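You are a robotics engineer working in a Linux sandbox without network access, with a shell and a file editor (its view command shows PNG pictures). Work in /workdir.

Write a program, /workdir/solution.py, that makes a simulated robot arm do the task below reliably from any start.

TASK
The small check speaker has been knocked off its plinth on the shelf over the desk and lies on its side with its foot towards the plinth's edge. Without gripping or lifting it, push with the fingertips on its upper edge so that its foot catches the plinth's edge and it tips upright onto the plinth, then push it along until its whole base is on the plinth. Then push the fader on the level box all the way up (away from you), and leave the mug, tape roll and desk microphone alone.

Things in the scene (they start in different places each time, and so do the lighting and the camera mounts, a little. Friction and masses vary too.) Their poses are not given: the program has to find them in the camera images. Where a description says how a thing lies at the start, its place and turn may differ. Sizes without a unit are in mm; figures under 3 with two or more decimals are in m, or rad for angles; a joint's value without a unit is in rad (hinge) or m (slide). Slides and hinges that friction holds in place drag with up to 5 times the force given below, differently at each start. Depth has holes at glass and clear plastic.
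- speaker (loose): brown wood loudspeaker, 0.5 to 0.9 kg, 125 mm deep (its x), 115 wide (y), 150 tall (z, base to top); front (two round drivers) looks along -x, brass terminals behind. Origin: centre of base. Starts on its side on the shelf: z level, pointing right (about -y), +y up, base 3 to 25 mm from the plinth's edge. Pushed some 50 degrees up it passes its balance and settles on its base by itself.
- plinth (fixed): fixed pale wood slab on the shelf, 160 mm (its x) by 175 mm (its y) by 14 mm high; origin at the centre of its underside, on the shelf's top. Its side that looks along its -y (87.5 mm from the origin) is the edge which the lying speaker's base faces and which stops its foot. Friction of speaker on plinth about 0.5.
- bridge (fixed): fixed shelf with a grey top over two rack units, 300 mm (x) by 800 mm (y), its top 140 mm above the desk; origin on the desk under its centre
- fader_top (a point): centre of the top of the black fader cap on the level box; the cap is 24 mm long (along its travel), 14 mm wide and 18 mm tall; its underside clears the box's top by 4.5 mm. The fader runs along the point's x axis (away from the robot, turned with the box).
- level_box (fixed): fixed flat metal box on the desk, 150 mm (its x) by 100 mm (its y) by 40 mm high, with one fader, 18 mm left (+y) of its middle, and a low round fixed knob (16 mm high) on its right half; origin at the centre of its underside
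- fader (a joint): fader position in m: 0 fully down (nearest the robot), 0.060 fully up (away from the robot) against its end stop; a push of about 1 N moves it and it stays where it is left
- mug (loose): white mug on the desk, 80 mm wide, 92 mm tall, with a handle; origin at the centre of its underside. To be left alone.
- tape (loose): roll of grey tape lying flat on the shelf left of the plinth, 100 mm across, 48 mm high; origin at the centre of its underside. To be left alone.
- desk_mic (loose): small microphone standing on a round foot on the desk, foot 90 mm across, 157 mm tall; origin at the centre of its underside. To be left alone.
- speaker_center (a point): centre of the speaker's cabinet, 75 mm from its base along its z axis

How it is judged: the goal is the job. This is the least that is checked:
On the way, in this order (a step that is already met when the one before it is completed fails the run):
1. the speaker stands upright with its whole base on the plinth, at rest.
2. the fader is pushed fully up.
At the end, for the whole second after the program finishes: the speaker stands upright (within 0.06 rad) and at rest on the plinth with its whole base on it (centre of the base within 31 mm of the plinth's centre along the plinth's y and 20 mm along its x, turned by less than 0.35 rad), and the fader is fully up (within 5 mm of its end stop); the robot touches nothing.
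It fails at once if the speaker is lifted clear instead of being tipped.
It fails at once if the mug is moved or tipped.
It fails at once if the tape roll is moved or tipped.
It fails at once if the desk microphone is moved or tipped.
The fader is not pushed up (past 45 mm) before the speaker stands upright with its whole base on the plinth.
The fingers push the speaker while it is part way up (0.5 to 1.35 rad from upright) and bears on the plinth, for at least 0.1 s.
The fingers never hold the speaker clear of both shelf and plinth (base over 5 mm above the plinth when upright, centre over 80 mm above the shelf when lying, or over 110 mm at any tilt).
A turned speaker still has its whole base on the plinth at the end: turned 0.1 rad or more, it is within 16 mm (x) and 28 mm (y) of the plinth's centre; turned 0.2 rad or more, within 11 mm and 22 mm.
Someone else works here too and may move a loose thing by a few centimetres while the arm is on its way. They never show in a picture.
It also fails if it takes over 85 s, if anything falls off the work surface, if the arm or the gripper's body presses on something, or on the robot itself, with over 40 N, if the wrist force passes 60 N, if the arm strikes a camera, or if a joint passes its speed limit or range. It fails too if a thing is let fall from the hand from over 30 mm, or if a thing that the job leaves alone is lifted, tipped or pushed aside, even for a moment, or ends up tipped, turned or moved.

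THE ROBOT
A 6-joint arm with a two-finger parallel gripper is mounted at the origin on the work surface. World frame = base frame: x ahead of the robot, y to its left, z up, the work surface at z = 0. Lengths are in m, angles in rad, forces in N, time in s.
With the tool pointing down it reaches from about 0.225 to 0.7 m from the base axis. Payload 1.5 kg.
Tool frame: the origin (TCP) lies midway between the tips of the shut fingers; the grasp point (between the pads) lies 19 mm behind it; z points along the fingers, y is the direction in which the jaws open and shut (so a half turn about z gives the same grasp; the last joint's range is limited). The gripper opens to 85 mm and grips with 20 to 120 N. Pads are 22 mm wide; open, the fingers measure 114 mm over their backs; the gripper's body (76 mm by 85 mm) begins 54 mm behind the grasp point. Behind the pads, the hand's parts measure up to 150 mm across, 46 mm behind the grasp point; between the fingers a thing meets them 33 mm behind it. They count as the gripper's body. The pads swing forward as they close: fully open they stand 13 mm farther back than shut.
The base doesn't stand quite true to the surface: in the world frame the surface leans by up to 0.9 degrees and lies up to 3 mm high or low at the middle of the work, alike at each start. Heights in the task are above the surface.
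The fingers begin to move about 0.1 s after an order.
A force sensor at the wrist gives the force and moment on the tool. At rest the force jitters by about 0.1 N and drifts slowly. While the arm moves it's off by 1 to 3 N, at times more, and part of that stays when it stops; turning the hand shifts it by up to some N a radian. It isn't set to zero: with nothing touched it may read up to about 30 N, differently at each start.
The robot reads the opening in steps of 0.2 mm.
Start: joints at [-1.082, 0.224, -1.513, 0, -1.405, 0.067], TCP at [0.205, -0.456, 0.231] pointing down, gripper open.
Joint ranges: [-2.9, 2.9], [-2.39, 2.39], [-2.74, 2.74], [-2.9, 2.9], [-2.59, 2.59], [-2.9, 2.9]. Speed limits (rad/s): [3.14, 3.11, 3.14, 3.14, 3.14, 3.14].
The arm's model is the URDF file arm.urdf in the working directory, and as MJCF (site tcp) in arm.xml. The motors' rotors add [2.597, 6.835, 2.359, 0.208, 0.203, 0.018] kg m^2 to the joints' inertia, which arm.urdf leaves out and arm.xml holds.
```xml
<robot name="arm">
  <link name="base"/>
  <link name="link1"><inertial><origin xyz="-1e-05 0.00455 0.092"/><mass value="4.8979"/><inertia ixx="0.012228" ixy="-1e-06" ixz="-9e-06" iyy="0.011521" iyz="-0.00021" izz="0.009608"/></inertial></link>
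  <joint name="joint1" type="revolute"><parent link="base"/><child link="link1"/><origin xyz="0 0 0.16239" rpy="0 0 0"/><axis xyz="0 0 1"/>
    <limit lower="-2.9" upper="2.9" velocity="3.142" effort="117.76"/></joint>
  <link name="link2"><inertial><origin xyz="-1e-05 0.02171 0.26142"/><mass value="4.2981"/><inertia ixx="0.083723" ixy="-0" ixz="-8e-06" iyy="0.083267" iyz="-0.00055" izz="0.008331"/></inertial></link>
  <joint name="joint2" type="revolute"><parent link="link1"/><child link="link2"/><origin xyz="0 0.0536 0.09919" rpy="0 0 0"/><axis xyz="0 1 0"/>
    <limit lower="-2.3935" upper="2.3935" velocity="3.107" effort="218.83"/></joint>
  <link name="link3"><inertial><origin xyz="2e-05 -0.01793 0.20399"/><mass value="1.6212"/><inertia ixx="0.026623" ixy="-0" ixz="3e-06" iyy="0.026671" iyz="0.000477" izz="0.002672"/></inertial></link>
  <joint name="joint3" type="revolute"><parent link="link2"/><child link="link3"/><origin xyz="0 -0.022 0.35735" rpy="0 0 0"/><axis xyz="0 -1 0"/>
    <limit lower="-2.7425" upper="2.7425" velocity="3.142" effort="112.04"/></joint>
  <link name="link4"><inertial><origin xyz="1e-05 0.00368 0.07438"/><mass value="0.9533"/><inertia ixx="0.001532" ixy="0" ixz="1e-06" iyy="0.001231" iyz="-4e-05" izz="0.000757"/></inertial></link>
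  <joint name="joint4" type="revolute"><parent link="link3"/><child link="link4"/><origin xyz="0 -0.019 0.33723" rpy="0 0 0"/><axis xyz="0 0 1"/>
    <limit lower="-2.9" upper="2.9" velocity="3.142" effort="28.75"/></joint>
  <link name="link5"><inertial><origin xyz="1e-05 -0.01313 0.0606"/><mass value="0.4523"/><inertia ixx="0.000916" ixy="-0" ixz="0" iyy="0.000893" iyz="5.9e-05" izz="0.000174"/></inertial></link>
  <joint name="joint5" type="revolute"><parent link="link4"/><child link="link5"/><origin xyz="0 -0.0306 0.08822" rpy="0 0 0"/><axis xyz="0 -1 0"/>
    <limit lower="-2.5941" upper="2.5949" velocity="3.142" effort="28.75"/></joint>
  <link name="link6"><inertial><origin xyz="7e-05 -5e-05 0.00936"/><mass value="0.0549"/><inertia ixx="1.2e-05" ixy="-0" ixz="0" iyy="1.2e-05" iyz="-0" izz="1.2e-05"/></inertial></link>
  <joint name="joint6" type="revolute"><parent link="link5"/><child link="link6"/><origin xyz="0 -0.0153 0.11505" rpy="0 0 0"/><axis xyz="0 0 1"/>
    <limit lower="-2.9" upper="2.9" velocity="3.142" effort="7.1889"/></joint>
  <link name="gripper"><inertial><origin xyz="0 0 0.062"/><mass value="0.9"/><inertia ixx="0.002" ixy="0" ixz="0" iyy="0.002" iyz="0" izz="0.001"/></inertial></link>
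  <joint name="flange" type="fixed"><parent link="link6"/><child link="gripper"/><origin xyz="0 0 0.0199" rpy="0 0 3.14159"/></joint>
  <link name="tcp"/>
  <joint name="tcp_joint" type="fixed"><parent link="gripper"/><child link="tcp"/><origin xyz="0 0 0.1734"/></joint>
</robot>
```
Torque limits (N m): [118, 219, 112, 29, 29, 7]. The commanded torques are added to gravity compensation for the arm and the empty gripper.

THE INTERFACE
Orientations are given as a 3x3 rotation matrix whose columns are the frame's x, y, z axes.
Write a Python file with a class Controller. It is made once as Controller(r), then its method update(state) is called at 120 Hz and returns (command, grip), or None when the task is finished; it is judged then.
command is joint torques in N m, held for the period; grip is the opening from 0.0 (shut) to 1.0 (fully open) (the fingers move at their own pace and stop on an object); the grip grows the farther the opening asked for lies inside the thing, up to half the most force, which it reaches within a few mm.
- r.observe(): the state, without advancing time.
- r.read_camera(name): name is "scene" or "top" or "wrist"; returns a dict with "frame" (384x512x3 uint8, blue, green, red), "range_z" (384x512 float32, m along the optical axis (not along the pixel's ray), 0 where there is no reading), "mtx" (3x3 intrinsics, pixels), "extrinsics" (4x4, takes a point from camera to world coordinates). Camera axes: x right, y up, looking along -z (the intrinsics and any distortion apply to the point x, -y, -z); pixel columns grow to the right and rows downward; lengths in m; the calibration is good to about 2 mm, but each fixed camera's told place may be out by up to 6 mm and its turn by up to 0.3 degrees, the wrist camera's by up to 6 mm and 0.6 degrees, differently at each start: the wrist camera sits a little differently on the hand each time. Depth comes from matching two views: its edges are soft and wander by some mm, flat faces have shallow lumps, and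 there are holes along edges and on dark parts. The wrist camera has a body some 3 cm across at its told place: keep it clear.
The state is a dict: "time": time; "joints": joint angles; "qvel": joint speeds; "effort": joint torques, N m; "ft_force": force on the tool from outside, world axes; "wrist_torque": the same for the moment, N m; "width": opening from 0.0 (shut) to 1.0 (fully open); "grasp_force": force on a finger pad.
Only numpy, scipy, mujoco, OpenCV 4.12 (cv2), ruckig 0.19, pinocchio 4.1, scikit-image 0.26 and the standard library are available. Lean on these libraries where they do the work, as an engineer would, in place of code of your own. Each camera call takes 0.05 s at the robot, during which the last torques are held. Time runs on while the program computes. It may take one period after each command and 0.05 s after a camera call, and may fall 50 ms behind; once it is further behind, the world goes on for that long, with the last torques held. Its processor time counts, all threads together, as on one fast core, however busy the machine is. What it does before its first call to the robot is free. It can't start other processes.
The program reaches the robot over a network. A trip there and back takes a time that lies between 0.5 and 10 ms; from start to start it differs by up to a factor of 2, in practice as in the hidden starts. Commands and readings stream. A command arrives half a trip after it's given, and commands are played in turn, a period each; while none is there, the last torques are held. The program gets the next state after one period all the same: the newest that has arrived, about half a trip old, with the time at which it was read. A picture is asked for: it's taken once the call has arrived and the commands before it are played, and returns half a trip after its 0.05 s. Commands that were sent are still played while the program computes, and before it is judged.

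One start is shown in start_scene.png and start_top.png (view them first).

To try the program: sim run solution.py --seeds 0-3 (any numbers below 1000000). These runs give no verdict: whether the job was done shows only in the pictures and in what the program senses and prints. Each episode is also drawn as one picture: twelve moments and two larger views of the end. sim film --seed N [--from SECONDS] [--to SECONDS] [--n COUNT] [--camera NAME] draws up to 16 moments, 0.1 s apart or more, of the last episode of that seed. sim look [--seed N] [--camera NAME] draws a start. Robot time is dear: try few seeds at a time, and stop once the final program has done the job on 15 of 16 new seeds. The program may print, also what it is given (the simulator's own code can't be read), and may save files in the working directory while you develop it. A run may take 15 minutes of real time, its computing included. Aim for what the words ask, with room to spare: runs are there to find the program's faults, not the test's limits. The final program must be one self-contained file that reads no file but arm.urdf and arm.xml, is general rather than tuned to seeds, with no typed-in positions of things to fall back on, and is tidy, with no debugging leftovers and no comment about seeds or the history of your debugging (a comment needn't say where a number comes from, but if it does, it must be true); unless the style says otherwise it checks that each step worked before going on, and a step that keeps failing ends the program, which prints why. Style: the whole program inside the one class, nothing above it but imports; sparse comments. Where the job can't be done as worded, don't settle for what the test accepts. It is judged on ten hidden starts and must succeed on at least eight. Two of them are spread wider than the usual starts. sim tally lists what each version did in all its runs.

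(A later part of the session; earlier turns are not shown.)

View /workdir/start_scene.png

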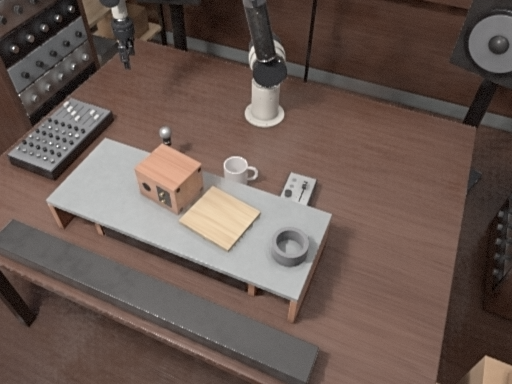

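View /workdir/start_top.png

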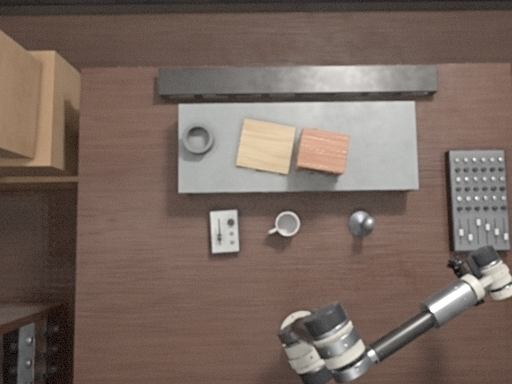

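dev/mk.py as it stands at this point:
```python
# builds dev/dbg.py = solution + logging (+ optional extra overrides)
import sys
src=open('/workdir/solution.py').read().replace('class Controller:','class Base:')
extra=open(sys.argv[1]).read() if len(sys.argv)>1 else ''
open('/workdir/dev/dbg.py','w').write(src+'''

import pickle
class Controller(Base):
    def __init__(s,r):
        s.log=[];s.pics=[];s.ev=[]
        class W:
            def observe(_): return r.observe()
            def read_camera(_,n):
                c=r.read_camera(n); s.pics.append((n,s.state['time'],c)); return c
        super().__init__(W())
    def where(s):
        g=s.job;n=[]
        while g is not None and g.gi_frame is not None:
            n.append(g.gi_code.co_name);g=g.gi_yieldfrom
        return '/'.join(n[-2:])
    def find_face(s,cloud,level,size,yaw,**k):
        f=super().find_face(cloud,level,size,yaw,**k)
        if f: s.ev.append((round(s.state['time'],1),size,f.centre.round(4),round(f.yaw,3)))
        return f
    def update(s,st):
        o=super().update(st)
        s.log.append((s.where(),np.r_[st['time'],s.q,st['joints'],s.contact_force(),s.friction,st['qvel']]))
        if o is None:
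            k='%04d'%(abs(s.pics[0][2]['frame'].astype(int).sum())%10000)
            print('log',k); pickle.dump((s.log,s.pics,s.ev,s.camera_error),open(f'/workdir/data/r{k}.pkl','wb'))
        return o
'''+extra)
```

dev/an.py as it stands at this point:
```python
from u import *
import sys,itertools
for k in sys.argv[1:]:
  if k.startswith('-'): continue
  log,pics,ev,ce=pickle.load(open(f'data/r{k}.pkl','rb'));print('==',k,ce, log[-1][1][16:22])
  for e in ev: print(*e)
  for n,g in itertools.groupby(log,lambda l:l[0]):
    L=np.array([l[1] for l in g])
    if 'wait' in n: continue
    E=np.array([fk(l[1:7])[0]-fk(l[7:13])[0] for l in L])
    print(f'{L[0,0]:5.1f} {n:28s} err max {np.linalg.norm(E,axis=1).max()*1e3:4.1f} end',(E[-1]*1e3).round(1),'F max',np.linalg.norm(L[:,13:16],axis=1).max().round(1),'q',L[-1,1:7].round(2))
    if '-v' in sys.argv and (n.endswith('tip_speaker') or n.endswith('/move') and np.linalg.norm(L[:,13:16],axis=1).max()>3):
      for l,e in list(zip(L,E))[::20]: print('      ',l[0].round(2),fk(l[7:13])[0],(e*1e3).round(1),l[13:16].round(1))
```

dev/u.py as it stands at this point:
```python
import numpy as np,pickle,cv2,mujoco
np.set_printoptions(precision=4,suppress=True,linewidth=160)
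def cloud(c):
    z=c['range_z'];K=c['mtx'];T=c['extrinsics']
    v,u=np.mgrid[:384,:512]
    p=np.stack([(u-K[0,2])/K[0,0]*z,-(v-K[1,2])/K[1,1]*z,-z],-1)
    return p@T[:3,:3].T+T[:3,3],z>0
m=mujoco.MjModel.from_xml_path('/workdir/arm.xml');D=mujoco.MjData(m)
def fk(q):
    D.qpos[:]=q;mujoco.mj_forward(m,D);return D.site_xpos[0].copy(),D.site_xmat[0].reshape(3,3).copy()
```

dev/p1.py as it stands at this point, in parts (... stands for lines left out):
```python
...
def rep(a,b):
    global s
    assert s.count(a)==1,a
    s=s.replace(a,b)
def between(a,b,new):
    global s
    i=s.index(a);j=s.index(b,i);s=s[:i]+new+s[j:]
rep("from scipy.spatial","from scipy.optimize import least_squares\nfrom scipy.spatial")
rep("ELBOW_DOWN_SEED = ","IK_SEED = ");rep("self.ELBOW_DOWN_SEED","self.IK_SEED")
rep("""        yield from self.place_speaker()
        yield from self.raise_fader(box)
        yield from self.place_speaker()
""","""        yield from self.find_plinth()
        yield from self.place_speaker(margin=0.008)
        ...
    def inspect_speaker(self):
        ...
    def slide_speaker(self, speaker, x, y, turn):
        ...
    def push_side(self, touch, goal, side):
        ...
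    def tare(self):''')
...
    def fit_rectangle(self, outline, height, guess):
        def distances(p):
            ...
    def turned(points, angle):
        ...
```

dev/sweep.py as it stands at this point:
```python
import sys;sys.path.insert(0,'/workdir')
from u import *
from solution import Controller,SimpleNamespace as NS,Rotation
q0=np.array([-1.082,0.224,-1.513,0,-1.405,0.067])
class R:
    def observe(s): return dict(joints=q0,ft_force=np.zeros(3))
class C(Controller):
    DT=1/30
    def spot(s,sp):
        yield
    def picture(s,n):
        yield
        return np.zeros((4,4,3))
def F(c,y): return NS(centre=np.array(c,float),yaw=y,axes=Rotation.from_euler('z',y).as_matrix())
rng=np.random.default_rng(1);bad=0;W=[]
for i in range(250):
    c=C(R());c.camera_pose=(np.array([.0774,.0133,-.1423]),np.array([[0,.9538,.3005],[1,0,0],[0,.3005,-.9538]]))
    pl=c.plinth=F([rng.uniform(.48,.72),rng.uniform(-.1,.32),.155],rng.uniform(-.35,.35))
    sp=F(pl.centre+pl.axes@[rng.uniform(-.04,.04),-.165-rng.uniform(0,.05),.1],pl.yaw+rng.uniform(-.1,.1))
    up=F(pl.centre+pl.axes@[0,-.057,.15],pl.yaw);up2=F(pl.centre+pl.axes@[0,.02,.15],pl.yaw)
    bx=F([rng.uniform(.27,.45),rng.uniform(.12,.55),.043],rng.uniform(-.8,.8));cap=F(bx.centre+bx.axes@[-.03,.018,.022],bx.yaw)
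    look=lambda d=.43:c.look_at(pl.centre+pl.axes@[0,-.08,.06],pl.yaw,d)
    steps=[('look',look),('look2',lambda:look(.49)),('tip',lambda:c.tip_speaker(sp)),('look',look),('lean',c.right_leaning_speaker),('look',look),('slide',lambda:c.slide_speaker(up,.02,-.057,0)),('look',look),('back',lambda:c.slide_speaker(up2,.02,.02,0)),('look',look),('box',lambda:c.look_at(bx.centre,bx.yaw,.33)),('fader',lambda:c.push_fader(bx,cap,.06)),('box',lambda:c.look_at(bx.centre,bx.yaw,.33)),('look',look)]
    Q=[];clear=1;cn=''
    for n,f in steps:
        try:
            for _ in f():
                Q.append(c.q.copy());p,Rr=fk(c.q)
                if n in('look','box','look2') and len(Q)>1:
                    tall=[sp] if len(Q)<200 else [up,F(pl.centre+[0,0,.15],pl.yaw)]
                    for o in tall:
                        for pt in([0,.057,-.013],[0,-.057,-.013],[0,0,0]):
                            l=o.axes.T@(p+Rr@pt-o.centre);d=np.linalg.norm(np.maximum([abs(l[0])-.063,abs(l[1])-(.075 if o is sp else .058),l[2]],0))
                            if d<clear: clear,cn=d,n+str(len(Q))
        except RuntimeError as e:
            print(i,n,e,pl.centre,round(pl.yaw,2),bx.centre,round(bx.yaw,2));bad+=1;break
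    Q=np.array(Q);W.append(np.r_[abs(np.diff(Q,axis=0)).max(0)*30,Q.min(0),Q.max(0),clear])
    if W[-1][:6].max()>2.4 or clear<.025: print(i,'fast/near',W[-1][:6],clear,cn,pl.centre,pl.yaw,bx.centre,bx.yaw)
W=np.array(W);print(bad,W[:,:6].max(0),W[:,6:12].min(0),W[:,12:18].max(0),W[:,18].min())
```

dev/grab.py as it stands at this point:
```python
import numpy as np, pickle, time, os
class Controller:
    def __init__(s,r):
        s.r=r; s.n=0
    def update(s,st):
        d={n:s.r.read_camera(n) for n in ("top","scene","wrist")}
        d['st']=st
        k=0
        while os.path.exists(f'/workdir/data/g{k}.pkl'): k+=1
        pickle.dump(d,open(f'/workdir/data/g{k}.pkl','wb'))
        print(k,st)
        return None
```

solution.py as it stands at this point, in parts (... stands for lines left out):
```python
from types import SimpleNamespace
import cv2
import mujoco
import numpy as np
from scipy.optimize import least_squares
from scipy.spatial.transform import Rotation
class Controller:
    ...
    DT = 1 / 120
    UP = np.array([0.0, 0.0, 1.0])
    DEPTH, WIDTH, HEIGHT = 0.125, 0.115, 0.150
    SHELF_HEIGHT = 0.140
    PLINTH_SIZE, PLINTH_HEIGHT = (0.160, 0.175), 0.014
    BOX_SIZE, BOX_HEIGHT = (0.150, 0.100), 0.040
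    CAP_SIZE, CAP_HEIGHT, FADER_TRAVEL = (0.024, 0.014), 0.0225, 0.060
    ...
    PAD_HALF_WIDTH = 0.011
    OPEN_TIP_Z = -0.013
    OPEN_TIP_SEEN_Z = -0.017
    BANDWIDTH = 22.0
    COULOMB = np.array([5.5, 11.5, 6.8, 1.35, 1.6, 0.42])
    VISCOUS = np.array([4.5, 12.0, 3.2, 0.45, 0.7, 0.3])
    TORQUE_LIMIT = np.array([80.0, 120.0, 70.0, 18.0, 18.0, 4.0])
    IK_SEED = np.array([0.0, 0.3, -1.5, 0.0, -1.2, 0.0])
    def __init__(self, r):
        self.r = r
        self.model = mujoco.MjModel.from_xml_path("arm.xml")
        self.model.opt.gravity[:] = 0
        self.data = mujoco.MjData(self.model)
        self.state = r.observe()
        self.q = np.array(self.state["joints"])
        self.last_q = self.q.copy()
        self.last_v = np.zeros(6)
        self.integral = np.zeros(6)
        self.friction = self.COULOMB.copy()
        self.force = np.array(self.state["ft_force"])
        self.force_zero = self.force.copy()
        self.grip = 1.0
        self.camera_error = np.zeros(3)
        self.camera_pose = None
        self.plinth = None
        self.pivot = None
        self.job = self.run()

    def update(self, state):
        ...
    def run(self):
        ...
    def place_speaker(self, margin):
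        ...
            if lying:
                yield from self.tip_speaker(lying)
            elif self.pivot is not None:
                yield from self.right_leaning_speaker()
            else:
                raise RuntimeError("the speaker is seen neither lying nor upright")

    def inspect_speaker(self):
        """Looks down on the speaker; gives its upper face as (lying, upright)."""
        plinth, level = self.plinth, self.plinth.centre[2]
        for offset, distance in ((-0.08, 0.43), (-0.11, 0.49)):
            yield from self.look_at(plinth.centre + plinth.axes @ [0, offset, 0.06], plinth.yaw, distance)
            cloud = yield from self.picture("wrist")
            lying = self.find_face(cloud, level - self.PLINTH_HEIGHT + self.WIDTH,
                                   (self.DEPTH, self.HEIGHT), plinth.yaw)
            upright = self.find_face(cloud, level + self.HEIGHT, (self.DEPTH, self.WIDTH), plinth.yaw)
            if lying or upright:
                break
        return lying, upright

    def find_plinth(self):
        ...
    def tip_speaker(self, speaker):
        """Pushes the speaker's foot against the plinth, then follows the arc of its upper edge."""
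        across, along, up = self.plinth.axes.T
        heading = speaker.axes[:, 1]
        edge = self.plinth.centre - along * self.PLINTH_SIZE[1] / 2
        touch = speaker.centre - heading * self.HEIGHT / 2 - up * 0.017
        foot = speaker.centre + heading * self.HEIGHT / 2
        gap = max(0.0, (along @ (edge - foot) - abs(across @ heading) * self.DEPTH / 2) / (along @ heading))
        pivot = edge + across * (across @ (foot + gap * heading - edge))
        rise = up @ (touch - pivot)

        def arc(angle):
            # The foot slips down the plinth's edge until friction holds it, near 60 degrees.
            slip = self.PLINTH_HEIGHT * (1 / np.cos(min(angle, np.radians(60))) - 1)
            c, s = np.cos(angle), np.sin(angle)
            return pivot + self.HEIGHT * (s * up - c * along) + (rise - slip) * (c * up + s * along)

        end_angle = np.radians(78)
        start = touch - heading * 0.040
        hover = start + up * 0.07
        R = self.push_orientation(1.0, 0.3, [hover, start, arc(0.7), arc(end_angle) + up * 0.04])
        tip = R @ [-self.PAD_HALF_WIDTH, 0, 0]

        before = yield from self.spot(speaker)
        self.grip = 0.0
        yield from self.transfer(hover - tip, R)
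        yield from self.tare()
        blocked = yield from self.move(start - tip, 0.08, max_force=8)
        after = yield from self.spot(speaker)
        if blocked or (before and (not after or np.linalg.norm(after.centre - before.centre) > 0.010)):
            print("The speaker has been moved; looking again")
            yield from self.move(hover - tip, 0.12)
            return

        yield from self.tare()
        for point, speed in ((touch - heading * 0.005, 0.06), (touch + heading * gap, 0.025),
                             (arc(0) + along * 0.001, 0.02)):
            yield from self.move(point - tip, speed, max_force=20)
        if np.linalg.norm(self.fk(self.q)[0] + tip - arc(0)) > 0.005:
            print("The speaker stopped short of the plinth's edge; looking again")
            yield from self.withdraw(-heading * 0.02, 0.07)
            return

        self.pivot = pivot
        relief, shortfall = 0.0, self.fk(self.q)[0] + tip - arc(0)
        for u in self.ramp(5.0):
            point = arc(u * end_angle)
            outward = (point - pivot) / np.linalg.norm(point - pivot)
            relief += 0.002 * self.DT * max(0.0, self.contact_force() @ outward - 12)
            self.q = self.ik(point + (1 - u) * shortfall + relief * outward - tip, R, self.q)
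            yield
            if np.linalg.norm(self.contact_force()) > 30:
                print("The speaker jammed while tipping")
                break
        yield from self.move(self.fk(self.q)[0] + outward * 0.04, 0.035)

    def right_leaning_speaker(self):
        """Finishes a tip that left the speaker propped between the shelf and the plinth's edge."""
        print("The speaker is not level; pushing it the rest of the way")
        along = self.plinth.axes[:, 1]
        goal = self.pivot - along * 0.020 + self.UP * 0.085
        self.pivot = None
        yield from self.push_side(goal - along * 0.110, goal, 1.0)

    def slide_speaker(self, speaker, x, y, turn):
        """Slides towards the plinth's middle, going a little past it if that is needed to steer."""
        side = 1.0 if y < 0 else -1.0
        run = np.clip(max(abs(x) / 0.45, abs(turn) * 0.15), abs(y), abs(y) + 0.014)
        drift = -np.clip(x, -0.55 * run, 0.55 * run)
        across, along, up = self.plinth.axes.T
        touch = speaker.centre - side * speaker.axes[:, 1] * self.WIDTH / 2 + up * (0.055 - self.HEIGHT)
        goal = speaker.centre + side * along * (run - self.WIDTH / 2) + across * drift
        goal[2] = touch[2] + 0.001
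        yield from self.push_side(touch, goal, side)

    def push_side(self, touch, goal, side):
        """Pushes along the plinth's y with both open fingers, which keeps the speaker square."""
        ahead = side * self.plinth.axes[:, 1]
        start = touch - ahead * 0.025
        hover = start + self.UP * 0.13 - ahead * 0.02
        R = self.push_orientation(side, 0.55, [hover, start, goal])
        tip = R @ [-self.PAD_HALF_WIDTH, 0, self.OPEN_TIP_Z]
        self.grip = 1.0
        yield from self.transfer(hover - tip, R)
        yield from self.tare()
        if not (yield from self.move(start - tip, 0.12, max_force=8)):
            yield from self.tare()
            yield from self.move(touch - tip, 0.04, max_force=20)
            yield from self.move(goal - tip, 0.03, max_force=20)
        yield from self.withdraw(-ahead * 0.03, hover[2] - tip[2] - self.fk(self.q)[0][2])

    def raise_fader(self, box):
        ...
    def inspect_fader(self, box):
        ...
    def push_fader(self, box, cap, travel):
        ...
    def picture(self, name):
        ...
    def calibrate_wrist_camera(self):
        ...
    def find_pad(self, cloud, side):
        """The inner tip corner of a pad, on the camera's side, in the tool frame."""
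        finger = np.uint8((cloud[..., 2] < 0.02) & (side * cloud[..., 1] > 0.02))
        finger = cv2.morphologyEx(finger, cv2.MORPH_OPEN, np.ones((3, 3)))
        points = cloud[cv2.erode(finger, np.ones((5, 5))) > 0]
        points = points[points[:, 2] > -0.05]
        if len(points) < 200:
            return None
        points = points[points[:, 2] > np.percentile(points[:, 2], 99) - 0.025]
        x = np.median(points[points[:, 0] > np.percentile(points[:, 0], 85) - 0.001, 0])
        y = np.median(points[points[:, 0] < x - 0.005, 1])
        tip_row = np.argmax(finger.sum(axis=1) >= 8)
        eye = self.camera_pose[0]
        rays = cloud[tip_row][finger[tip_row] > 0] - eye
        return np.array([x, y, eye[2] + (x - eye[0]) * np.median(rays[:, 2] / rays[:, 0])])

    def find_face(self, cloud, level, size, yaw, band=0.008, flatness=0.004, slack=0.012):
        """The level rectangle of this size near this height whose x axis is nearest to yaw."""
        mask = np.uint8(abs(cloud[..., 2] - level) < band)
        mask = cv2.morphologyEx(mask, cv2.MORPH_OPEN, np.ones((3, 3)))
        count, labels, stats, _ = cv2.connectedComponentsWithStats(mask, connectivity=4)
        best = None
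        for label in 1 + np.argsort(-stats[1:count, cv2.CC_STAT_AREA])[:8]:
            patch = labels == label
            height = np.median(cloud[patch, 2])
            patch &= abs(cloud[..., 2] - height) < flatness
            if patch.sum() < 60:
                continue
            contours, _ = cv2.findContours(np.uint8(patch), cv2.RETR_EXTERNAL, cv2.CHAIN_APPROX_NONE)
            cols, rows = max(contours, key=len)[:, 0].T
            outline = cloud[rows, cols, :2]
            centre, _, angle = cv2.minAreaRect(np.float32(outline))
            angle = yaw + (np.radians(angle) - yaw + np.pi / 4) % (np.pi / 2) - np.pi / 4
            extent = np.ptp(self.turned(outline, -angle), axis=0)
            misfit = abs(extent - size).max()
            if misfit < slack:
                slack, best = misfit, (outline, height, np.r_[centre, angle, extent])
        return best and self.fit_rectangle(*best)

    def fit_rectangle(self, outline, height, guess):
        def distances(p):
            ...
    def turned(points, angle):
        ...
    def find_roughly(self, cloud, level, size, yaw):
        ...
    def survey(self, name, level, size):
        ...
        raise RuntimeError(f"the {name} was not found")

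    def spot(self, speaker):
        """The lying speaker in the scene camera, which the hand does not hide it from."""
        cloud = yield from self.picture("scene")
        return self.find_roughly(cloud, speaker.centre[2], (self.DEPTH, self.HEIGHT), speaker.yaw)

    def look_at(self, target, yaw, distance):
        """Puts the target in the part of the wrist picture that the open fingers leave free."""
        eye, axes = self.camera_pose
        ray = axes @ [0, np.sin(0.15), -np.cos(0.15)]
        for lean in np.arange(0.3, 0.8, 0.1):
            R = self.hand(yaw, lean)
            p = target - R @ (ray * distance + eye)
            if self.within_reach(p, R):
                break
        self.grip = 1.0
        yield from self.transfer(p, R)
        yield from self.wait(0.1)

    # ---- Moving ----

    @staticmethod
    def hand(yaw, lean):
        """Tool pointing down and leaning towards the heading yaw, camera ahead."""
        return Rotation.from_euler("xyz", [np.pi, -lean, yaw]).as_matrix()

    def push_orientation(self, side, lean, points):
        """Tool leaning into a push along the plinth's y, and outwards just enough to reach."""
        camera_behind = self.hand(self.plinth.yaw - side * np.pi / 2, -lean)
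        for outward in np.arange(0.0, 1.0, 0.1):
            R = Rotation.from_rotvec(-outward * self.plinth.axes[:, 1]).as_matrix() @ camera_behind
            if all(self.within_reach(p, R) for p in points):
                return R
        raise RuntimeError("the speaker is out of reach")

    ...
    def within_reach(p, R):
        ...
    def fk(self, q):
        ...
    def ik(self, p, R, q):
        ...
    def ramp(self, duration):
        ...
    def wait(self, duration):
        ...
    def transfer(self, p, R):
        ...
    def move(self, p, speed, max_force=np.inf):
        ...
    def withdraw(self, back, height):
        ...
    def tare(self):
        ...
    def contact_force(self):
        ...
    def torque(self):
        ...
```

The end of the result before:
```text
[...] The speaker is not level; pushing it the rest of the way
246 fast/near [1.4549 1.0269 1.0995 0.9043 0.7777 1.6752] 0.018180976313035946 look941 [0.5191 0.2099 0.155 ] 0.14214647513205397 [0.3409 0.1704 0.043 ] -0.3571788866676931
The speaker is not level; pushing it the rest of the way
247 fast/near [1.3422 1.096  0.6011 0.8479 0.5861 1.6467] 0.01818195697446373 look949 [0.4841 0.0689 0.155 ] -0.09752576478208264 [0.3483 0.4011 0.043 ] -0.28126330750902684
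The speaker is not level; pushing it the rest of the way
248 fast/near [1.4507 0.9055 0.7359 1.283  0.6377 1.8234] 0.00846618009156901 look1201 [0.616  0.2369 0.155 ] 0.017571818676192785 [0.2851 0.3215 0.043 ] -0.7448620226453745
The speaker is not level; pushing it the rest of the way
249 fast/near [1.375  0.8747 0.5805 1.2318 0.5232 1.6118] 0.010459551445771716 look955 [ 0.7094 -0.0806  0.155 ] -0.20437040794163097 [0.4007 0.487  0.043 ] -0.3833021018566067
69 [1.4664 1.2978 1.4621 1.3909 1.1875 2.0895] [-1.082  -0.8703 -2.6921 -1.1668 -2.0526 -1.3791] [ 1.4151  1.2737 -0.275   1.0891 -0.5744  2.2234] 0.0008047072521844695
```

```bash
cd /workdir; cat > dev/p3.py <<'E'
exec(open('dev/p1.py').read().split('rep("from scipy')[0])
between("        for outward in np.arange(0.0, 1.0","    def fk",'''        options = [Rotation.from_rotvec(-outward * self.plinth.axes[:, 1]).as_matrix() @ camera_behind
                   for outward in np.arange(0.0, 0.75, 0.1)]
        return options[self.first_in_reach([(points, R) for R in options])]

    @staticmethod
    def first_in_reach(poses):
        """Picks an early (points, R) that keeps the wrist well inside the straight arm's 0.78 m."""
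        reach = [np.linalg.norm(np.atleast_2d(points) - 0.308 * R[:, 2] - [0, 0, 0.262], axis=1).max()
                 for points, R in poses]
        return np.argmin(np.arange(len(poses)) + 400 * np.maximum(0, np.array(reach) - 0.735))

''')
between("        for lean in np.arange(0.3, 0.8","    # ---- Moving",'''        options = [self.hand(yaw, lean) for lean in np.arange(0.3, 0.75, 0.1)]
        poses = [(target - R @ (ray * distance + eye), R) for R in options]
        self.grip = 1.0
        yield from self.transfer(*poses[self.first_in_reach(poses)])

''')
rep("hover = start + self.UP * 0.13 - ahead * 0.02","hover = np.append((start - ahead * 0.02)[:2], self.plinth.centre[2] + self.HEIGHT + 0.06)")
open('solution.py','w').write(s)
E
python3 dev/p3.py
sed -i "s/tall=\[sp\] if.*/tall=[sp] if stage<2 else [up] if stage<7 else [F(pl.centre+[0,0,.15],pl.yaw)]/; s/for n,f in steps:/for stage,(n,f) in enumerate(steps):/; s/if n in('look','box','look2') and/if stage not in(3,5) and n in('look','box','look2') and/; s/range(250)/range(150)/" dev/sweep.py; python3 dev/sweep.py | grep -v "not level" | cut -c1-200 | tail -40
```

```text
0 back the arm cannot reach [0.644 0.418 0.352] [0.6028 0.2992 0.155 ] -0.25 [0.419 0.296 0.043] 0.08
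7 back the arm cannot reach [0.683 0.373 0.352] [0.6528 0.2509 0.155 ] -0.15 [0.4435 0.1847 0.043 ] -0.03
17 lean the arm cannot reach [ 0.717 -0.311  0.352] [ 0.6833 -0.0477  0.155 ] 0.16 [0.4214 0.2877 0.043 ] 0.76
29 back the arm cannot reach [0.744 0.148 0.352] [0.6923 0.033  0.155 ] -0.33 [0.4434 0.4439 0.043 ] -0.26
32 back the arm cannot reach [0.681 0.31  0.352] [0.6409 0.191  0.155 ] -0.24 [0.3862 0.5272 0.043 ] -0.24
40 tip the arm cannot reach [ 0.787 -0.399  0.306] [ 0.6799 -0.0783  0.155 ] 0.23 [0.2989 0.31   0.043 ] -0.1
42 back the arm cannot reach [0.669 0.373 0.352] [0.6459 0.2499 0.155 ] -0.1 [0.3055 0.3252 0.043 ] -0.18
50 back the arm cannot reach [0.56  0.403 0.352] [0.52   0.2845 0.155 ] -0.24 [0.3697 0.5182 0.043 ] -0.8
55 back the arm cannot reach [0.745 0.385 0.352] [0.7031 0.2669 0.155 ] -0.26 [0.2746 0.1922 0.043 ] 0.4
59 back the arm cannot reach [0.668 0.324 0.352] [0.6257 0.206  0.155 ] -0.26 [0.4486 0.1383 0.043 ] 0.52
60 back the arm cannot reach [0.696 0.404 0.352] [0.7045 0.2788 0.155 ] 0.15 [0.4119 0.3358 0.043 ] -0.44
61 fast/near [1.4469 1.0236 0.7215 0.9161 0.6411 1.6623] 0.021587592176898467 box1478 [0.5026 0.2815 0.155 ] 0.17841528698216047 [0.3844 0.2731 0.043 ] -0.4573390618709713
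73 back the arm cannot reach [0.72  0.319 0.352] [0.6839 0.1989 0.155 ] -0.21 [0.2992 0.4735 0.043 ] 0.44
77 tip the arm cannot reach [ 0.757 -0.335  0.306] [ 0.6873 -0.0385  0.155 ] 0.25 [0.4488 0.5311 0.043 ] -0.67
81 lean the arm cannot reach [ 0.746 -0.272  0.352] [ 0.6494 -0.0222  0.155 ] 0.23 [0.2899 0.3116 0.043 ] -0.62
84 tip the arm cannot reach [ 0.757 -0.321  0.306] [ 0.677  -0.0005  0.155 ] 0.21 [0.351  0.5174 0.043 ] -0.69
87 back the arm cannot reach [0.724 0.362 0.352] [0.7103 0.2375 0.155 ] -0.03 [0.3079 0.3026 0.043 ] 0.35
88 tip the arm cannot reach [ 0.778 -0.326  0.306] [ 0.665  -0.0542  0.155 ] 0.31 [0.4449 0.4802 0.043 ] -0.78
94 back the arm cannot reach [0.707 0.386 0.352] [0.6851 0.2621 0.155 ] -0.09 [0.3061 0.3986 0.043 ] -0.38
100 fast/near [1.4537 1.1113 0.8112 1.0812 1.1875 1.5686] 0.00635375783760081 box1244 [0.4826 0.1685 0.155 ] -0.18785781772455215 [0.4471 0.3435 0.043 ] 0.6752393583296008
111 tip the arm cannot reach [ 0.83  -0.167  0.306] [0.711  0.1278 0.155 ] 0.33 [0.354  0.4133 0.043 ] -0.42
113 back the arm cannot reach [0.633 0.445 0.352] [0.6308 0.3198 0.155 ] 0.07 [0.3245 0.4433 0.043 ] -0.54
120 back the arm cannot reach [0.691 0.397 0.352] [0.6852 0.2717 0.155 ] 0.04 [0.3202 0.2186 0.043 ] 0.39
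126 back the arm cannot reach [0.705 0.274 0.352] [0.6693 0.1542 0.155 ] -0.2 [0.3897 0.185  0.043 ] 0.41
133 lean the arm cannot reach [ 0.784 -0.091  0.352] [0.6848 0.1552 0.155 ] 0.33 [0.4083 0.1559 0.043 ] 0.23
135 back the arm cannot reach [0.74  0.352 0.352] [0.7036 0.2316 0.155 ] -0.21 [0.311  0.2058 0.043 ] -0.04
137 back the arm cannot reach [0.526 0.416 0.352] [0.4849 0.2975 0.155 ] -0.24 [0.3676 0.3948 0.043 ] 0.52
138 fader the arm cannot reach [0.231 0.11  0.056] [0.6344 0.1801 0.155 ] 0.25 [0.2972 0.1323 0.043 ] 0.59
144 lean the arm cannot reach [ 0.657 -0.33   0.352] [ 0.5531 -0.085   0.155 ] 0.31 [0.4073 0.32   0.043 ] 0.73
146 lean the arm cannot reach [ 0.824 -0.054  0.352] [0.7107 0.1887 0.155 ] 0.29 [0.3344 0.3328 0.043 ] -0.29
149 tip the arm cannot reach [ 0.786 -0.301  0.306] [ 0.6899 -0.0176  0.155 ] 0.34 [0.2828 0.3939 0.043 ] 0.21
29 [1.4664 1.2532 1.4621 1.3222 1.1875 2.0895] [-1.082  -0.8703 -2.6921 -0.9824 -2.0967 -1.4399] [ 1.3948  1.16   -0.0628  0.9332 -0.5744  2.2234] 0.00635375783760081
```

```bash
cd /workdir; cat > dev/p4.py <<'E'
exec(open('dev/p1.py').read().split('rep("from scipy')[0])
between("        camera_behind = self.hand","        return options[",'''        options = [Rotation.from_rotvec(-outward * self.plinth.axes[:, 1]).as_matrix()
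                   @ self.hand(self.plinth.yaw - side * np.pi / 2, -lean)
                   for lean in leans for outward in np.arange(0.0, 0.75, 0.1)]
''')
rep("side, lean, points)","side, leans, points)")
rep("(1.0, 0.3, [hover","(1.0, (0.3, 0.12), [hover")
rep("(side, 0.55, [hover","(side, (0.55,), [hover")
rep('''"""Tool leaning into a push along the plinth's y, and outwards just enough to reach."""''','''"""Tool leaning into a push along the plinth's y, camera behind, and outwards as reach needs."""''')
rep('''"""Tool pointing down and leaning towards the heading yaw, camera ahead."""''','''"""Tool pointing down with its camera side towards yaw, the fingertips leaning that way."""''')
open('solution.py','w').write(s)
E
python3 dev/p4.py; python3 dev/sweep.py | grep -E " tip | slide " | cut -c1-200
python3 dev/mk.py; sed -i 's/np.radians(78)/np.radians(58)/' dev/dbg.py; sim run dev/dbg.py --seeds 5 | tee out.txt
cat > dev/x.txt <<'E'
    shoved=False
    def tip_speaker(s,sp):
        if s.shoved:
            yield from super().tip_speaker(sp); return
        s.shoved=True; s.grip=0
        R=s.hand(sp.yaw,.3); a,b,u=sp.axes.T
        t=sp.centre-a*.0625-u*.03-R@[.011,0,0]-b*.004
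        yield from s.transfer(t-a*.03+u*.1,R)
        yield from s.move(t-a*.03,.1); yield from s.tare()
        yield from s.move(t+a*.035,.03,20)
        yield from s.withdraw(-a*.02,.1)
E
python3 dev/mk.py dev/x.txt; sim run dev/dbg.py --seeds 2 | tee -a out.txt;  python3 dev/an.py $(grep -oP 'log \K\d+' out.txt) | grep -v look_at
```

```text
40 tip the arm cannot reach [ 0.785 -0.4    0.307] [ 0.6799 -0.0783  0.155 ] 0.23 [0.2989 0.31   0.043 ] -0.1
88 tip the arm cannot reach [ 0.777 -0.327  0.307] [ 0.665  -0.0542  0.155 ] 0.31 [0.4449 0.4802 0.043 ] -0.78
seed 5: ran (56.96 s, 0.05 s of it while the program computed)
  peaks (forces smoothed over 0.04 s; joint_speed as a share of its limit): {'wrist_N': 14.16, 'joint_speed': 0.49}
  printed:
    Stopped: the speaker would not tip upright
    log 7668
seed 5 drawn, picture: /workdir/pics/film_20_5.png
1 run
seed 2: ran (43.7 s)
  peaks (forces smoothed over 0.04 s; joint_speed as a share of its limit): {'wrist_N': 15.17, 'joint_speed': 0.51}
  printed:
    Speaker upright at x 19 mm, y -56 mm, turned -0.00 rad
    Speaker upright at x 2 mm, y -5 mm, turned -0.00 rad
    Fader at 8.1 mm
    Fader at 59.5 mm
    Speaker upright at x 2 mm, y -5 mm, turned -0.00 rad
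    Done: the speaker stands on the plinth and the fader is up.
    log 1478
seed 2 drawn, picture: /workdir/pics/film_21_2.png
1 run
== 7668 [0.0044 0.0025 0.0033] [ 6.4761 12.9115  7.6543  1.4307  1.7166  0.4279]
0.6 (0.15, 0.1) [0.3811 0.4101 0.0444] 0.181
0.8 (0.125, 0.15) [ 0.5892 -0.1984  0.2544] -0.014
2.7 (0.16, 0.175) [ 0.608  -0.0149  0.1552] -0.041
3.5 (0.125, 0.15) [ 0.5895 -0.2     0.2554] -0.037
3.7 (0.125, 0.15) [ 0.5919 -0.2054  0.2546] -0.057
6.3 (0.125, 0.15) [ 0.5926 -0.2054  0.255 ] -0.029
16.5 (0.125, 0.15) [ 0.5906 -0.1998  0.2554] -0.04
16.7 (0.125, 0.15) [ 0.5923 -0.2036  0.255 ] -0.034
19.3 (0.125, 0.15) [ 0.5925 -0.2044  0.2552] -0.057
29.6 (0.125, 0.15) [ 0.5917 -0.1997  0.2554] -0.039
29.8 (0.125, 0.15) [ 0.5943 -0.2054  0.2549] -0.054
32.3 (0.125, 0.15) [ 0.5934 -0.2025  0.2547] -0.044
42.6 (0.125, 0.15) [ 0.5926 -0.2008  0.2554] -0.044
42.8 (0.125, 0.15) [ 0.5931 -0.2052  0.2546] -0.028
45.3 (0.125, 0.15) [ 0.5951 -0.206   0.255 ] -0.042
55.6 (0.125, 0.15) [ 0.5947 -0.1999  0.2554] -0.041
  3.7 tip_speaker/transfer         err max  7.7 end [ 0.1 -0.   0.3] F max 3.4 q [-0.65  0.67 -0.76  0.42 -1.64  0.96]
  5.2 tip_speaker/move             err max  2.9 end [-0.   0.1 -0.1] F max 0.9 q [-0.65  0.66 -0.93  0.42 -1.49  0.89]
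  6.4 tip_speaker/move             err max  2.3 end [0.6 0.2 0. ] F max 3.5 q [-0.56  0.54 -1.11  0.41 -1.4   0.95]
  8.5 place_speaker/tip_speaker    err max  1.4 end [-0.5 -0.8  0.1] F max 14.2 q [-0.36  0.35 -1.18  0.38 -1.44  1.19]
 13.5 tip_speaker/move             err max  3.4 end [0.6 0.9 0.4] F max 13.0 q [-0.37  0.36 -1.07  0.38 -1.53  1.22]
 16.7 tip_speaker/transfer         err max  7.9 end [ 0.2 -0.   0.3] F max 2.8 q [-0.65  0.67 -0.76  0.42 -1.64  0.96]
 18.2 tip_speaker/move             err max  2.9 end [-0.   0.1 -0.1] F max 1.1 q [-0.65  0.66 -0.93  0.42 -1.49  0.9 ]
 19.5 tip_speaker/move             err max  2.2 end [0.4 0.1 0. ] F max 3.5 q [-0.56  0.54 -1.1   0.41 -1.4   0.95]
 21.6 place_speaker/tip_speaker    err max  1.4 end [-0.6 -0.8 -0.1] F max 14.2 q [-0.36  0.35 -1.17  0.38 -1.44  1.19]
 26.6 tip_speaker/move             err max  3.7 end [0.6 0.9 0.4] F max 12.7 q [-0.36  0.36 -1.06  0.38 -1.53  1.22]
 29.8 tip_speaker/transfer         err max  7.9 end [ 0.2 -0.   0.3] F max 2.9 q [-0.65  0.67 -0.75  0.42 -1.64  0.97]
 31.3 tip_speaker/move             err max  2.9 end [-0.   0.1 -0.1] F max 1.1 q [-0.65  0.66 -0.92  0.42 -1.49  0.9 ]
 32.5 tip_speaker/move             err max  2.2 end [0.4 0.1 0. ] F max 3.6 q [-0.56  0.55 -1.1   0.41 -1.4   0.95]
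 34.6 place_speaker/tip_speaker    err max  1.4 end [-0.6 -0.8 -0.2] F max 14.1 q [-0.36  0.35 -1.17  0.38 -1.44  1.19]
 39.6 tip_speaker/move             err max  3.8 end [0.6 0.9 0.5] F max 12.7 q [-0.36  0.37 -1.06  0.38 -1.53  1.22]
 42.8 tip_speaker/transfer         err max  8.0 end [ 0.1 -0.   0.3] F max 3.3 q [-0.65  0.67 -0.75  0.42 -1.65  0.97]
 44.3 tip_speaker/move             err max  2.9 end [-0.1  0.1 -0.1] F max 0.9 q [-0.65  0.67 -0.92  0.42 -1.49  0.9 ]
 45.5 tip_speaker/move             err max  2.2 end [0.1 0.2 0.1] F max 3.5 q [-0.56  0.55 -1.09  0.41 -1.41  0.96]
 47.6 place_speaker/tip_speaker    err max  1.4 end [-0.6 -0.9  0. ] F max 14.1 q [-0.36  0.36 -1.16  0.38 -1.44  1.19]
 52.6 tip_speaker/move             err max  3.6 end [0.6 1.  0.4] F max 12.8 q [-0.36  0.37 -1.05  0.38 -1.53  1.22]
 55.6                              err max  0.4 end [-0.1  0.2 -0.3] F max 2.3 q [-0.1   0.1  -1.09  0.02 -1.65 -0.06]
== 1478 [-0.0042  0.0018  0.0017] [ 6.8981 12.6747  7.8187  1.4146  1.7558  0.4269]
0.6 (0.15, 0.1) [0.3361 0.3065 0.0473] 0.214
0.8 (0.125, 0.15) [ 0.5217 -0.0937  0.2592] -0.122
2.9 (0.16, 0.175) [0.5452 0.0821 0.1558] -0.128
3.6 (0.125, 0.15) [ 0.5107 -0.0958  0.2564] -0.125
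10.4 (0.125, 0.15) [ 0.5411 -0.0987  0.2564] -0.107
10.6 (0.125, 0.15) [ 0.5433 -0.09    0.2488] -0.114
13.2 (0.125, 0.15) [ 0.5431 -0.0905  0.2487] -0.113
23.2 (0.125, 0.115) [0.5573 0.0243 0.3055] -0.131
32.1 (0.125, 0.115) [0.5464 0.0769 0.3056] -0.129
34.0 (0.15, 0.1) [0.3261 0.3053 0.0443] 0.192
34.0 (0.024, 0.014) [0.3013 0.3184 0.0657] 0.187
40.5 (0.15, 0.1) [0.3264 0.3052 0.0443] 0.194
40.5 (0.024, 0.014) [0.352  0.3284 0.0658] 0.205
42.4 (0.125, 0.115) [0.5462 0.0766 0.3056] -0.13
  3.6 tip_speaker/transfer         err max  6.0 end [0.  0.  0.2] F max 2.7 q [-0.13 -0.29 -1.82  0.   -1.3  -0.01]
  4.7 tip_speaker/move             err max  3.4 end [ 0.   0.1 -0.2] F max 2.0 q [-0.13 -0.26 -2.04  0.   -1.06 -0.01]
  5.8 tip_speaker/move             err max  2.8 end [1.4 0.3 0.5] F max 6.6 q [-0.13 -0.07 -1.88  0.   -1.03 -0.01]
  8.0 withdraw/move                err max  5.0 end [-0.7 -0.1  0.6] F max 4.2 q [-0.13 -0.16 -1.72  0.   -1.28 -0.01]
 10.6 tip_speaker/transfer         err max  8.4 end [-0.1  0.2  0.3] F max 3.4 q [-0.49  0.52 -0.95  0.29 -1.77  1.25]
 12.1 tip_speaker/move             err max  2.7 end [ 0.1  0.3 -0.1] F max 0.9 q [-0.49  0.53 -1.11  0.28 -1.61  1.2 ]
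 13.3 tip_speaker/move             err max  2.1 end [-0.3  1.2  0.2] F max 4.2 q [-0.4   0.45 -1.22  0.29 -1.56  1.28]
 15.1 tip_speaker/tip_speaker      err max  1.9 end [-0.2 -0.2  0. ] F max 15.4 q [-0.07  0.35 -1.16  0.3  -1.62  1.64]
 20.1 tip_speaker/move             err max  3.1 end [ 0.2  0.2 -0.3] F max 4.6 q [-0.06  0.36 -1.05  0.3  -1.7   1.69]
 23.2 push_side/transfer           err max  4.8 end [-0.2 -0.1  0.1] F max 3.3 q [-0.38  0.43 -1.02  0.55 -1.8   1.41]
 24.7 push_side/move               err max  3.8 end [-0.1  0.  -0.1] F max 1.3 q [-0.35  0.47 -1.34  0.54 -1.48  1.26]
 26.2 push_side/move               err max  3.0 end [0.5 0.5 0.2] F max 5.3 q [-0.21  0.37 -1.47  0.56 -1.38  1.36]
 28.8 withdraw/move                err max  5.1 end [ 0.2 -0.7 -0.1] F max 2.9 q [-0.27  0.32 -1.17  0.55 -1.71  1.5 ]
 34.0 push_fader/transfer          err max  3.6 end [ 0.2  0.1 -0.9] F max 3.3 q [ 1.13 -0.14 -2.15 -0.29 -0.97  1.08]
 34.7 push_fader/move              err max  2.6 end [ 0.1 -0.2 -0. ] F max 1.0 q [ 1.12  0.03 -2.27 -0.38 -0.69  1.21]
 36.1 push_fader/move              err max  2.4 end [0.6 0.5 0.2] F max 9.8 q [ 0.98  0.16 -2.12 -0.34 -0.67  1.04]
 38.3 withdraw/move                err max  4.8 end [-0.2  0.1  0.5] F max 13.7 q [ 1.01 -0.03 -2.04 -0.27 -0.94  0.96]
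 42.4                              err max  0.5 end [ 0.1  0.4 -0.3] F max 0.3 q [ 0.2  -0.13 -1.33 -0.1  -1.66  0.31]
```

```bash
cd /workdir; cat > dev/x.txt <<'E'
    ends=[63,67,72,78]
    def nxt(s):
        e=s.ends.pop(0); print('end angle',e); return e
    def raise_fader(s,b):
        yield
E
python3 dev/mk.py dev/x.txt; sed -i 's/np.radians(78)/np.radians(self.nxt())/' dev/dbg.py; sim run dev/dbg.py --seeds 5 | tee out.txt
```

```text
seed 5: ran (53.38 s)
  peaks (forces smoothed over 0.04 s; joint_speed as a share of its limit): {'wrist_N': 16.74, 'joint_speed': 0.5}
  printed:
    end angle 63
    end angle 67
    end angle 72
    Speaker upright at x -7 mm, y -53 mm, turned -0.00 rad
    Speaker upright at x -1 mm, y -4 mm, turned -0.01 rad
    Speaker upright at x -1 mm, y -4 mm, turned -0.00 rad
    Done: the speaker stands on the plinth and the fader is up.
    log 7668
seed 5 drawn, picture: /workdir/pics/film_22_5.png
1 run
```

```bash
cd /workdir; cat > dev/p5.py <<'E'
exec(open('dev/p1.py').read().split('rep("from scipy')[0])
rep("np.radians(78)","np.radians(82)")
rep("        self.pivot = None\n        self.job","        self.last_spot = None\n        self.job")
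rep("        self.pivot = pivot\n","")
between("    def right_leaning_speaker","    def slide_speaker","")
between("                continue\n            tips += 1","    def inspect_speaker",'''            elif lying:
                tips += 1
                if tips > 4:
                    raise RuntimeError("the speaker would not tip upright")
                yield from self.tip_speaker(lying)
            else:
                raise RuntimeError("the speaker is seen neither lying nor upright")

''')
rep('''plinth.yaw, distance)
            cloud = yield from self.picture("wrist")
            lying''','''plinth.yaw, distance)
            self.last_spot = yield from self.spot()
            cloud = yield from self.picture("wrist")
            lying''')
rep("        before = yield from self.spot(speaker)\n","")
rep("""        after = yield from self.spot(speaker)
        if blocked or (before and (not after or np.linalg.norm(after.centre - before.centre) > 0.010)):
""","""        if blocked or (yield from self.speaker_moved()):
""")
between("    def spot","    def look_at",'''    def spot(self):
        """The lying speaker in the scene camera, from which the hand does not hide it."""
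        cloud = yield from self.picture("scene")
        level = self.plinth.centre[2] - self.PLINTH_HEIGHT + self.WIDTH
        return self.find_roughly(cloud, level, (self.DEPTH, self.HEIGHT), self.plinth.yaw)

    def speaker_moved(self):
        before, now = self.last_spot, (yield from self.spot())
        if before and now:
            return np.linalg.norm(now.centre - before.centre) > 0.010
        return before is not None

''')
rep("""        mask = np.uint8(abs(cloud[..., 2] - level) < band)
        mask = cv2.morphologyEx(mask, cv2.MORPH_OPEN, np.ones((3, 3)))
""","""        mask = self.despeckled(abs(cloud[..., 2] - level) < band)
""")
rep("            patch &= abs(cloud[..., 2] - height) < flatness\n","            patch = self.despeckled(patch & (abs(cloud[..., 2] - height) < flatness))\n")
rep("findContours(np.uint8(patch),","findContours(patch,")
rep("""        finger = np.uint8((cloud[..., 2] < 0.02) & (side * cloud[..., 1] > 0.02))
        finger = cv2.morphologyEx(finger, cv2.MORPH_OPEN, np.ones((3, 3)))
""","""        finger = self.despeckled((cloud[..., 2] < 0.02) & (side * cloud[..., 1] > 0.02))
""")
rep("""    @staticmethod
    def turned""","""    @staticmethod
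    def despeckled(mask):
        return cv2.morphologyEx(np.uint8(mask), cv2.MORPH_OPEN, np.ones((3, 3)))

    @staticmethod
    def turned""")
# the side push is only used by slide_speaker now
between("        yield from self.push_side(touch, goal, side)","        start = touch - ahead * 0.025","        ahead = side * along\n")
rep('''        """Slides towards the plinth's middle, going a little past it if that is needed to steer."""''','''        """Pushes a side with both open fingers, which squares the speaker up and can steer it.

        The push goes a little past the plinth's middle where steering needs the distance.
        """''')
open('solution.py','w').write(s)
E
python3 dev/p5.py
cat > dev/t.py <<'E'
import sys,time;sys.path.insert(0,'/workdir')
from u import *
from solution import Controller
def go(g):
    try:
        while True: next(g)
    except StopIteration as e: return e.value
for k in range(12):
    d=pickle.load(open(f'data/g{k}.pkl','rb'));n=[]
    class R:
        def observe(s): return d['st']
        def read_camera(s,c): n.append(c);return d[c]
    c=Controller(R());t=time.time();go(c.calibrate_wrist_camera())
    b=go(c.survey('box',.04,c.BOX_SIZE));s=go(c.survey('sp',.255,(.125,.15)))
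    s2=c.find_roughly(go(c.picture('scene')),.255,(.125,.15),s.yaw)
    print(k,n,b.centre,round(b.yaw,2),s.centre,s2 and s2.centre,round(time.time()-t,2))
E
python3 dev/t.py
cat > dev/x.txt <<'E'
    def tip_speaker(s,sp):
        sp.centre=sp.centre+sp.axes[:,0]*.03
        yield from super().tip_speaker(sp)
    def raise_fader(s,b):
        yield
E
python3 dev/mk.py dev/x.txt; sim run dev/dbg.py --seeds 6 | tee out.txt;  python3 dev/an.py $(grep -oP 'log \K\d+' out.txt) | grep -v look_at
```

```text
0 ['wrist', 'top', 'top', 'scene'] [0.3712 0.2564 0.0462] 0.05 [0.6205 0.0281 0.2587] [0.6083 0.0314 0.2596] 0.17
1 ['wrist', 'top', 'top', 'scene'] [0.3359 0.3057 0.0476] 0.18 [ 0.52   -0.0952  0.2591] [ 0.5104 -0.0879  0.2483] 0.18
2 ['wrist', 'top', 'top', 'scene'] [0.3516 0.3073 0.0463] 0.24 [ 0.5588 -0.0981  0.2584] [ 0.5603 -0.0933  0.2519] 0.17
3 ['wrist', 'top', 'top', 'scene'] [0.4045 0.2179 0.0471] -0.11 [ 0.669  -0.156   0.2553] [ 0.6743 -0.1665  0.2478] 0.2
4 ['wrist', 'top', 'top', 'scene'] [0.3355 0.3662 0.0403] 0.6 [0.5703 0.0361 0.253 ] [0.5707 0.037  0.2578] 0.18
5 ['wrist', 'top', 'top', 'scene'] [0.3672 0.2457 0.046 ] -0.04 [ 0.6454 -0.0833  0.2574] [ 0.6538 -0.0794  0.2556] 0.2
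6 ['wrist', 'top', 'top', 'scene'] [0.3802 0.4096 0.0446] 0.19 [ 0.589  -0.1984  0.2543] [ 0.5914 -0.2045  0.2549] 0.18
7 ['wrist', 'top', 'top', 'scene'] [0.3911 0.33   0.0472] 0.17 [0.6275 0.0692 0.2596] [0.637  0.0742 0.2554] 0.17
8 ['wrist', 'top', 'top', 'scene'] [0.3197 0.3167 0.0439] 0.28 [ 0.5886 -0.1387  0.2563] [ 0.5812 -0.1339  0.2544] 0.22
9 ['wrist', 'top', 'top', 'scene'] [0.3751 0.3386 0.0452] 0.17 [ 0.662  -0.0573  0.2563] [ 0.6523 -0.0535  0.2506] 0.21
10 ['wrist', 'top', 'top', 'scene'] [0.3355 0.2891 0.0417] 0.14 [ 0.5382 -0.1709  0.253 ] [ 0.5407 -0.1739  0.2535] 0.18
11 ['wrist', 'top', 'top', 'scene'] [0.4667 0.4331 0.0389] 0.31 [ 0.5615 -0.1675  0.2475] [ 0.5626 -0.1628  0.2517] 0.18
seed 6: ran (27.44 s)
  peaks (forces smoothed over 0.04 s; joint_speed as a share of its limit): {'wrist_N': 13.95, 'joint_speed': 0.5}
  printed:
    Speaker upright at x -4 mm, y -56 mm, turned 0.01 rad
    Speaker upright at x -1 mm, y -3 mm, turned 0.01 rad
    Speaker upright at x -1 mm, y -3 mm, turned 0.01 rad
    Done: the speaker stands on the plinth and the fader is up.
    log 4710
seed 6 drawn, picture: /workdir/pics/film_23_6.png
1 run
== 4710 [ 0.0003  0.003  -0.0043] [ 6.3655 13.7089  7.3079  1.5279  1.6841  0.4274]
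0.6 (0.15, 0.1) [0.3685 0.2461 0.0458] -0.054
0.8 (0.125, 0.15) [ 0.6467 -0.0829  0.2574] 0.037
2.9 (0.16, 0.175) [0.639  0.0943 0.1553] 0.072
3.4 (0.125, 0.15) [ 0.6504 -0.0785  0.256 ] 0.04
3.8 (0.125, 0.15) [ 0.6457 -0.078   0.2549] 0.053
6.3 (0.125, 0.15) [ 0.6528 -0.0794  0.2554] 0.059
16.3 (0.125, 0.115) [0.6386 0.0377 0.3047] 0.078
25.4 (0.125, 0.115) [0.6382 0.0909 0.3051] 0.084
26.1 (0.125, 0.115) [0.6383 0.0909 0.3051] 0.081
  3.8 tip_speaker/transfer         err max  8.1 end [-0.1  0.   0.3] F max 4.2 q [-0.44  0.68 -0.76  0.46 -1.51  1.02]
  5.3 tip_speaker/move             err max  2.8 end [ 0.   0.1 -0.1] F max 1.4 q [-0.44  0.68 -0.92  0.47 -1.36  0.94]
  6.5 tip_speaker/move             err max  2.8 end [-0.1  2.2 -0. ] F max 7.0 q [-0.36  0.61 -1.03  0.46 -1.3   0.99]
  8.0 tip_speaker/tip_speaker      err max  2.4 end [-0.5 -0.4 -0.4] F max 14.1 q [-0.04  0.4  -1.15  0.36 -1.25  1.34]
 13.0 tip_speaker/move             err max  6.6 end [0.3 0.9 0.6] F max 11.9 q [-0.02  0.39 -1.07  0.35 -1.32  1.39]
 16.3 slide_speaker/transfer       err max  4.6 end [-0.3 -0.1  0. ] F max 4.7 q [-0.34  0.61 -0.78  0.62 -1.69  1.17]
 17.9 slide_speaker/move           err max  4.0 end [ 0.   0.2 -0.1] F max 1.0 q [-0.31  0.62 -1.14  0.63 -1.38  0.98]
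 19.3 slide_speaker/move           err max  1.8 end [0.5 1.  0.6] F max 3.5 q [-0.18  0.55 -1.24  0.64 -1.28  1.06]
 21.8 withdraw/move                err max  4.7 end [-0.  -1.3 -0.7] F max 2.7 q [-0.23  0.53 -0.91  0.61 -1.59  1.23]
 25.4 run/raise_fader              err max  0.5 end [-0.1  0.3 -0.3] F max 4.6 q [ 0.1   0.19 -0.98 -0.01 -1.68  0.02]
 26.1                              err max  0.5 end [-0.1  0.3 -0.3] F max 4.6 q [ 0.1   0.19 -0.98 -0.01 -1.68  0.02]
```

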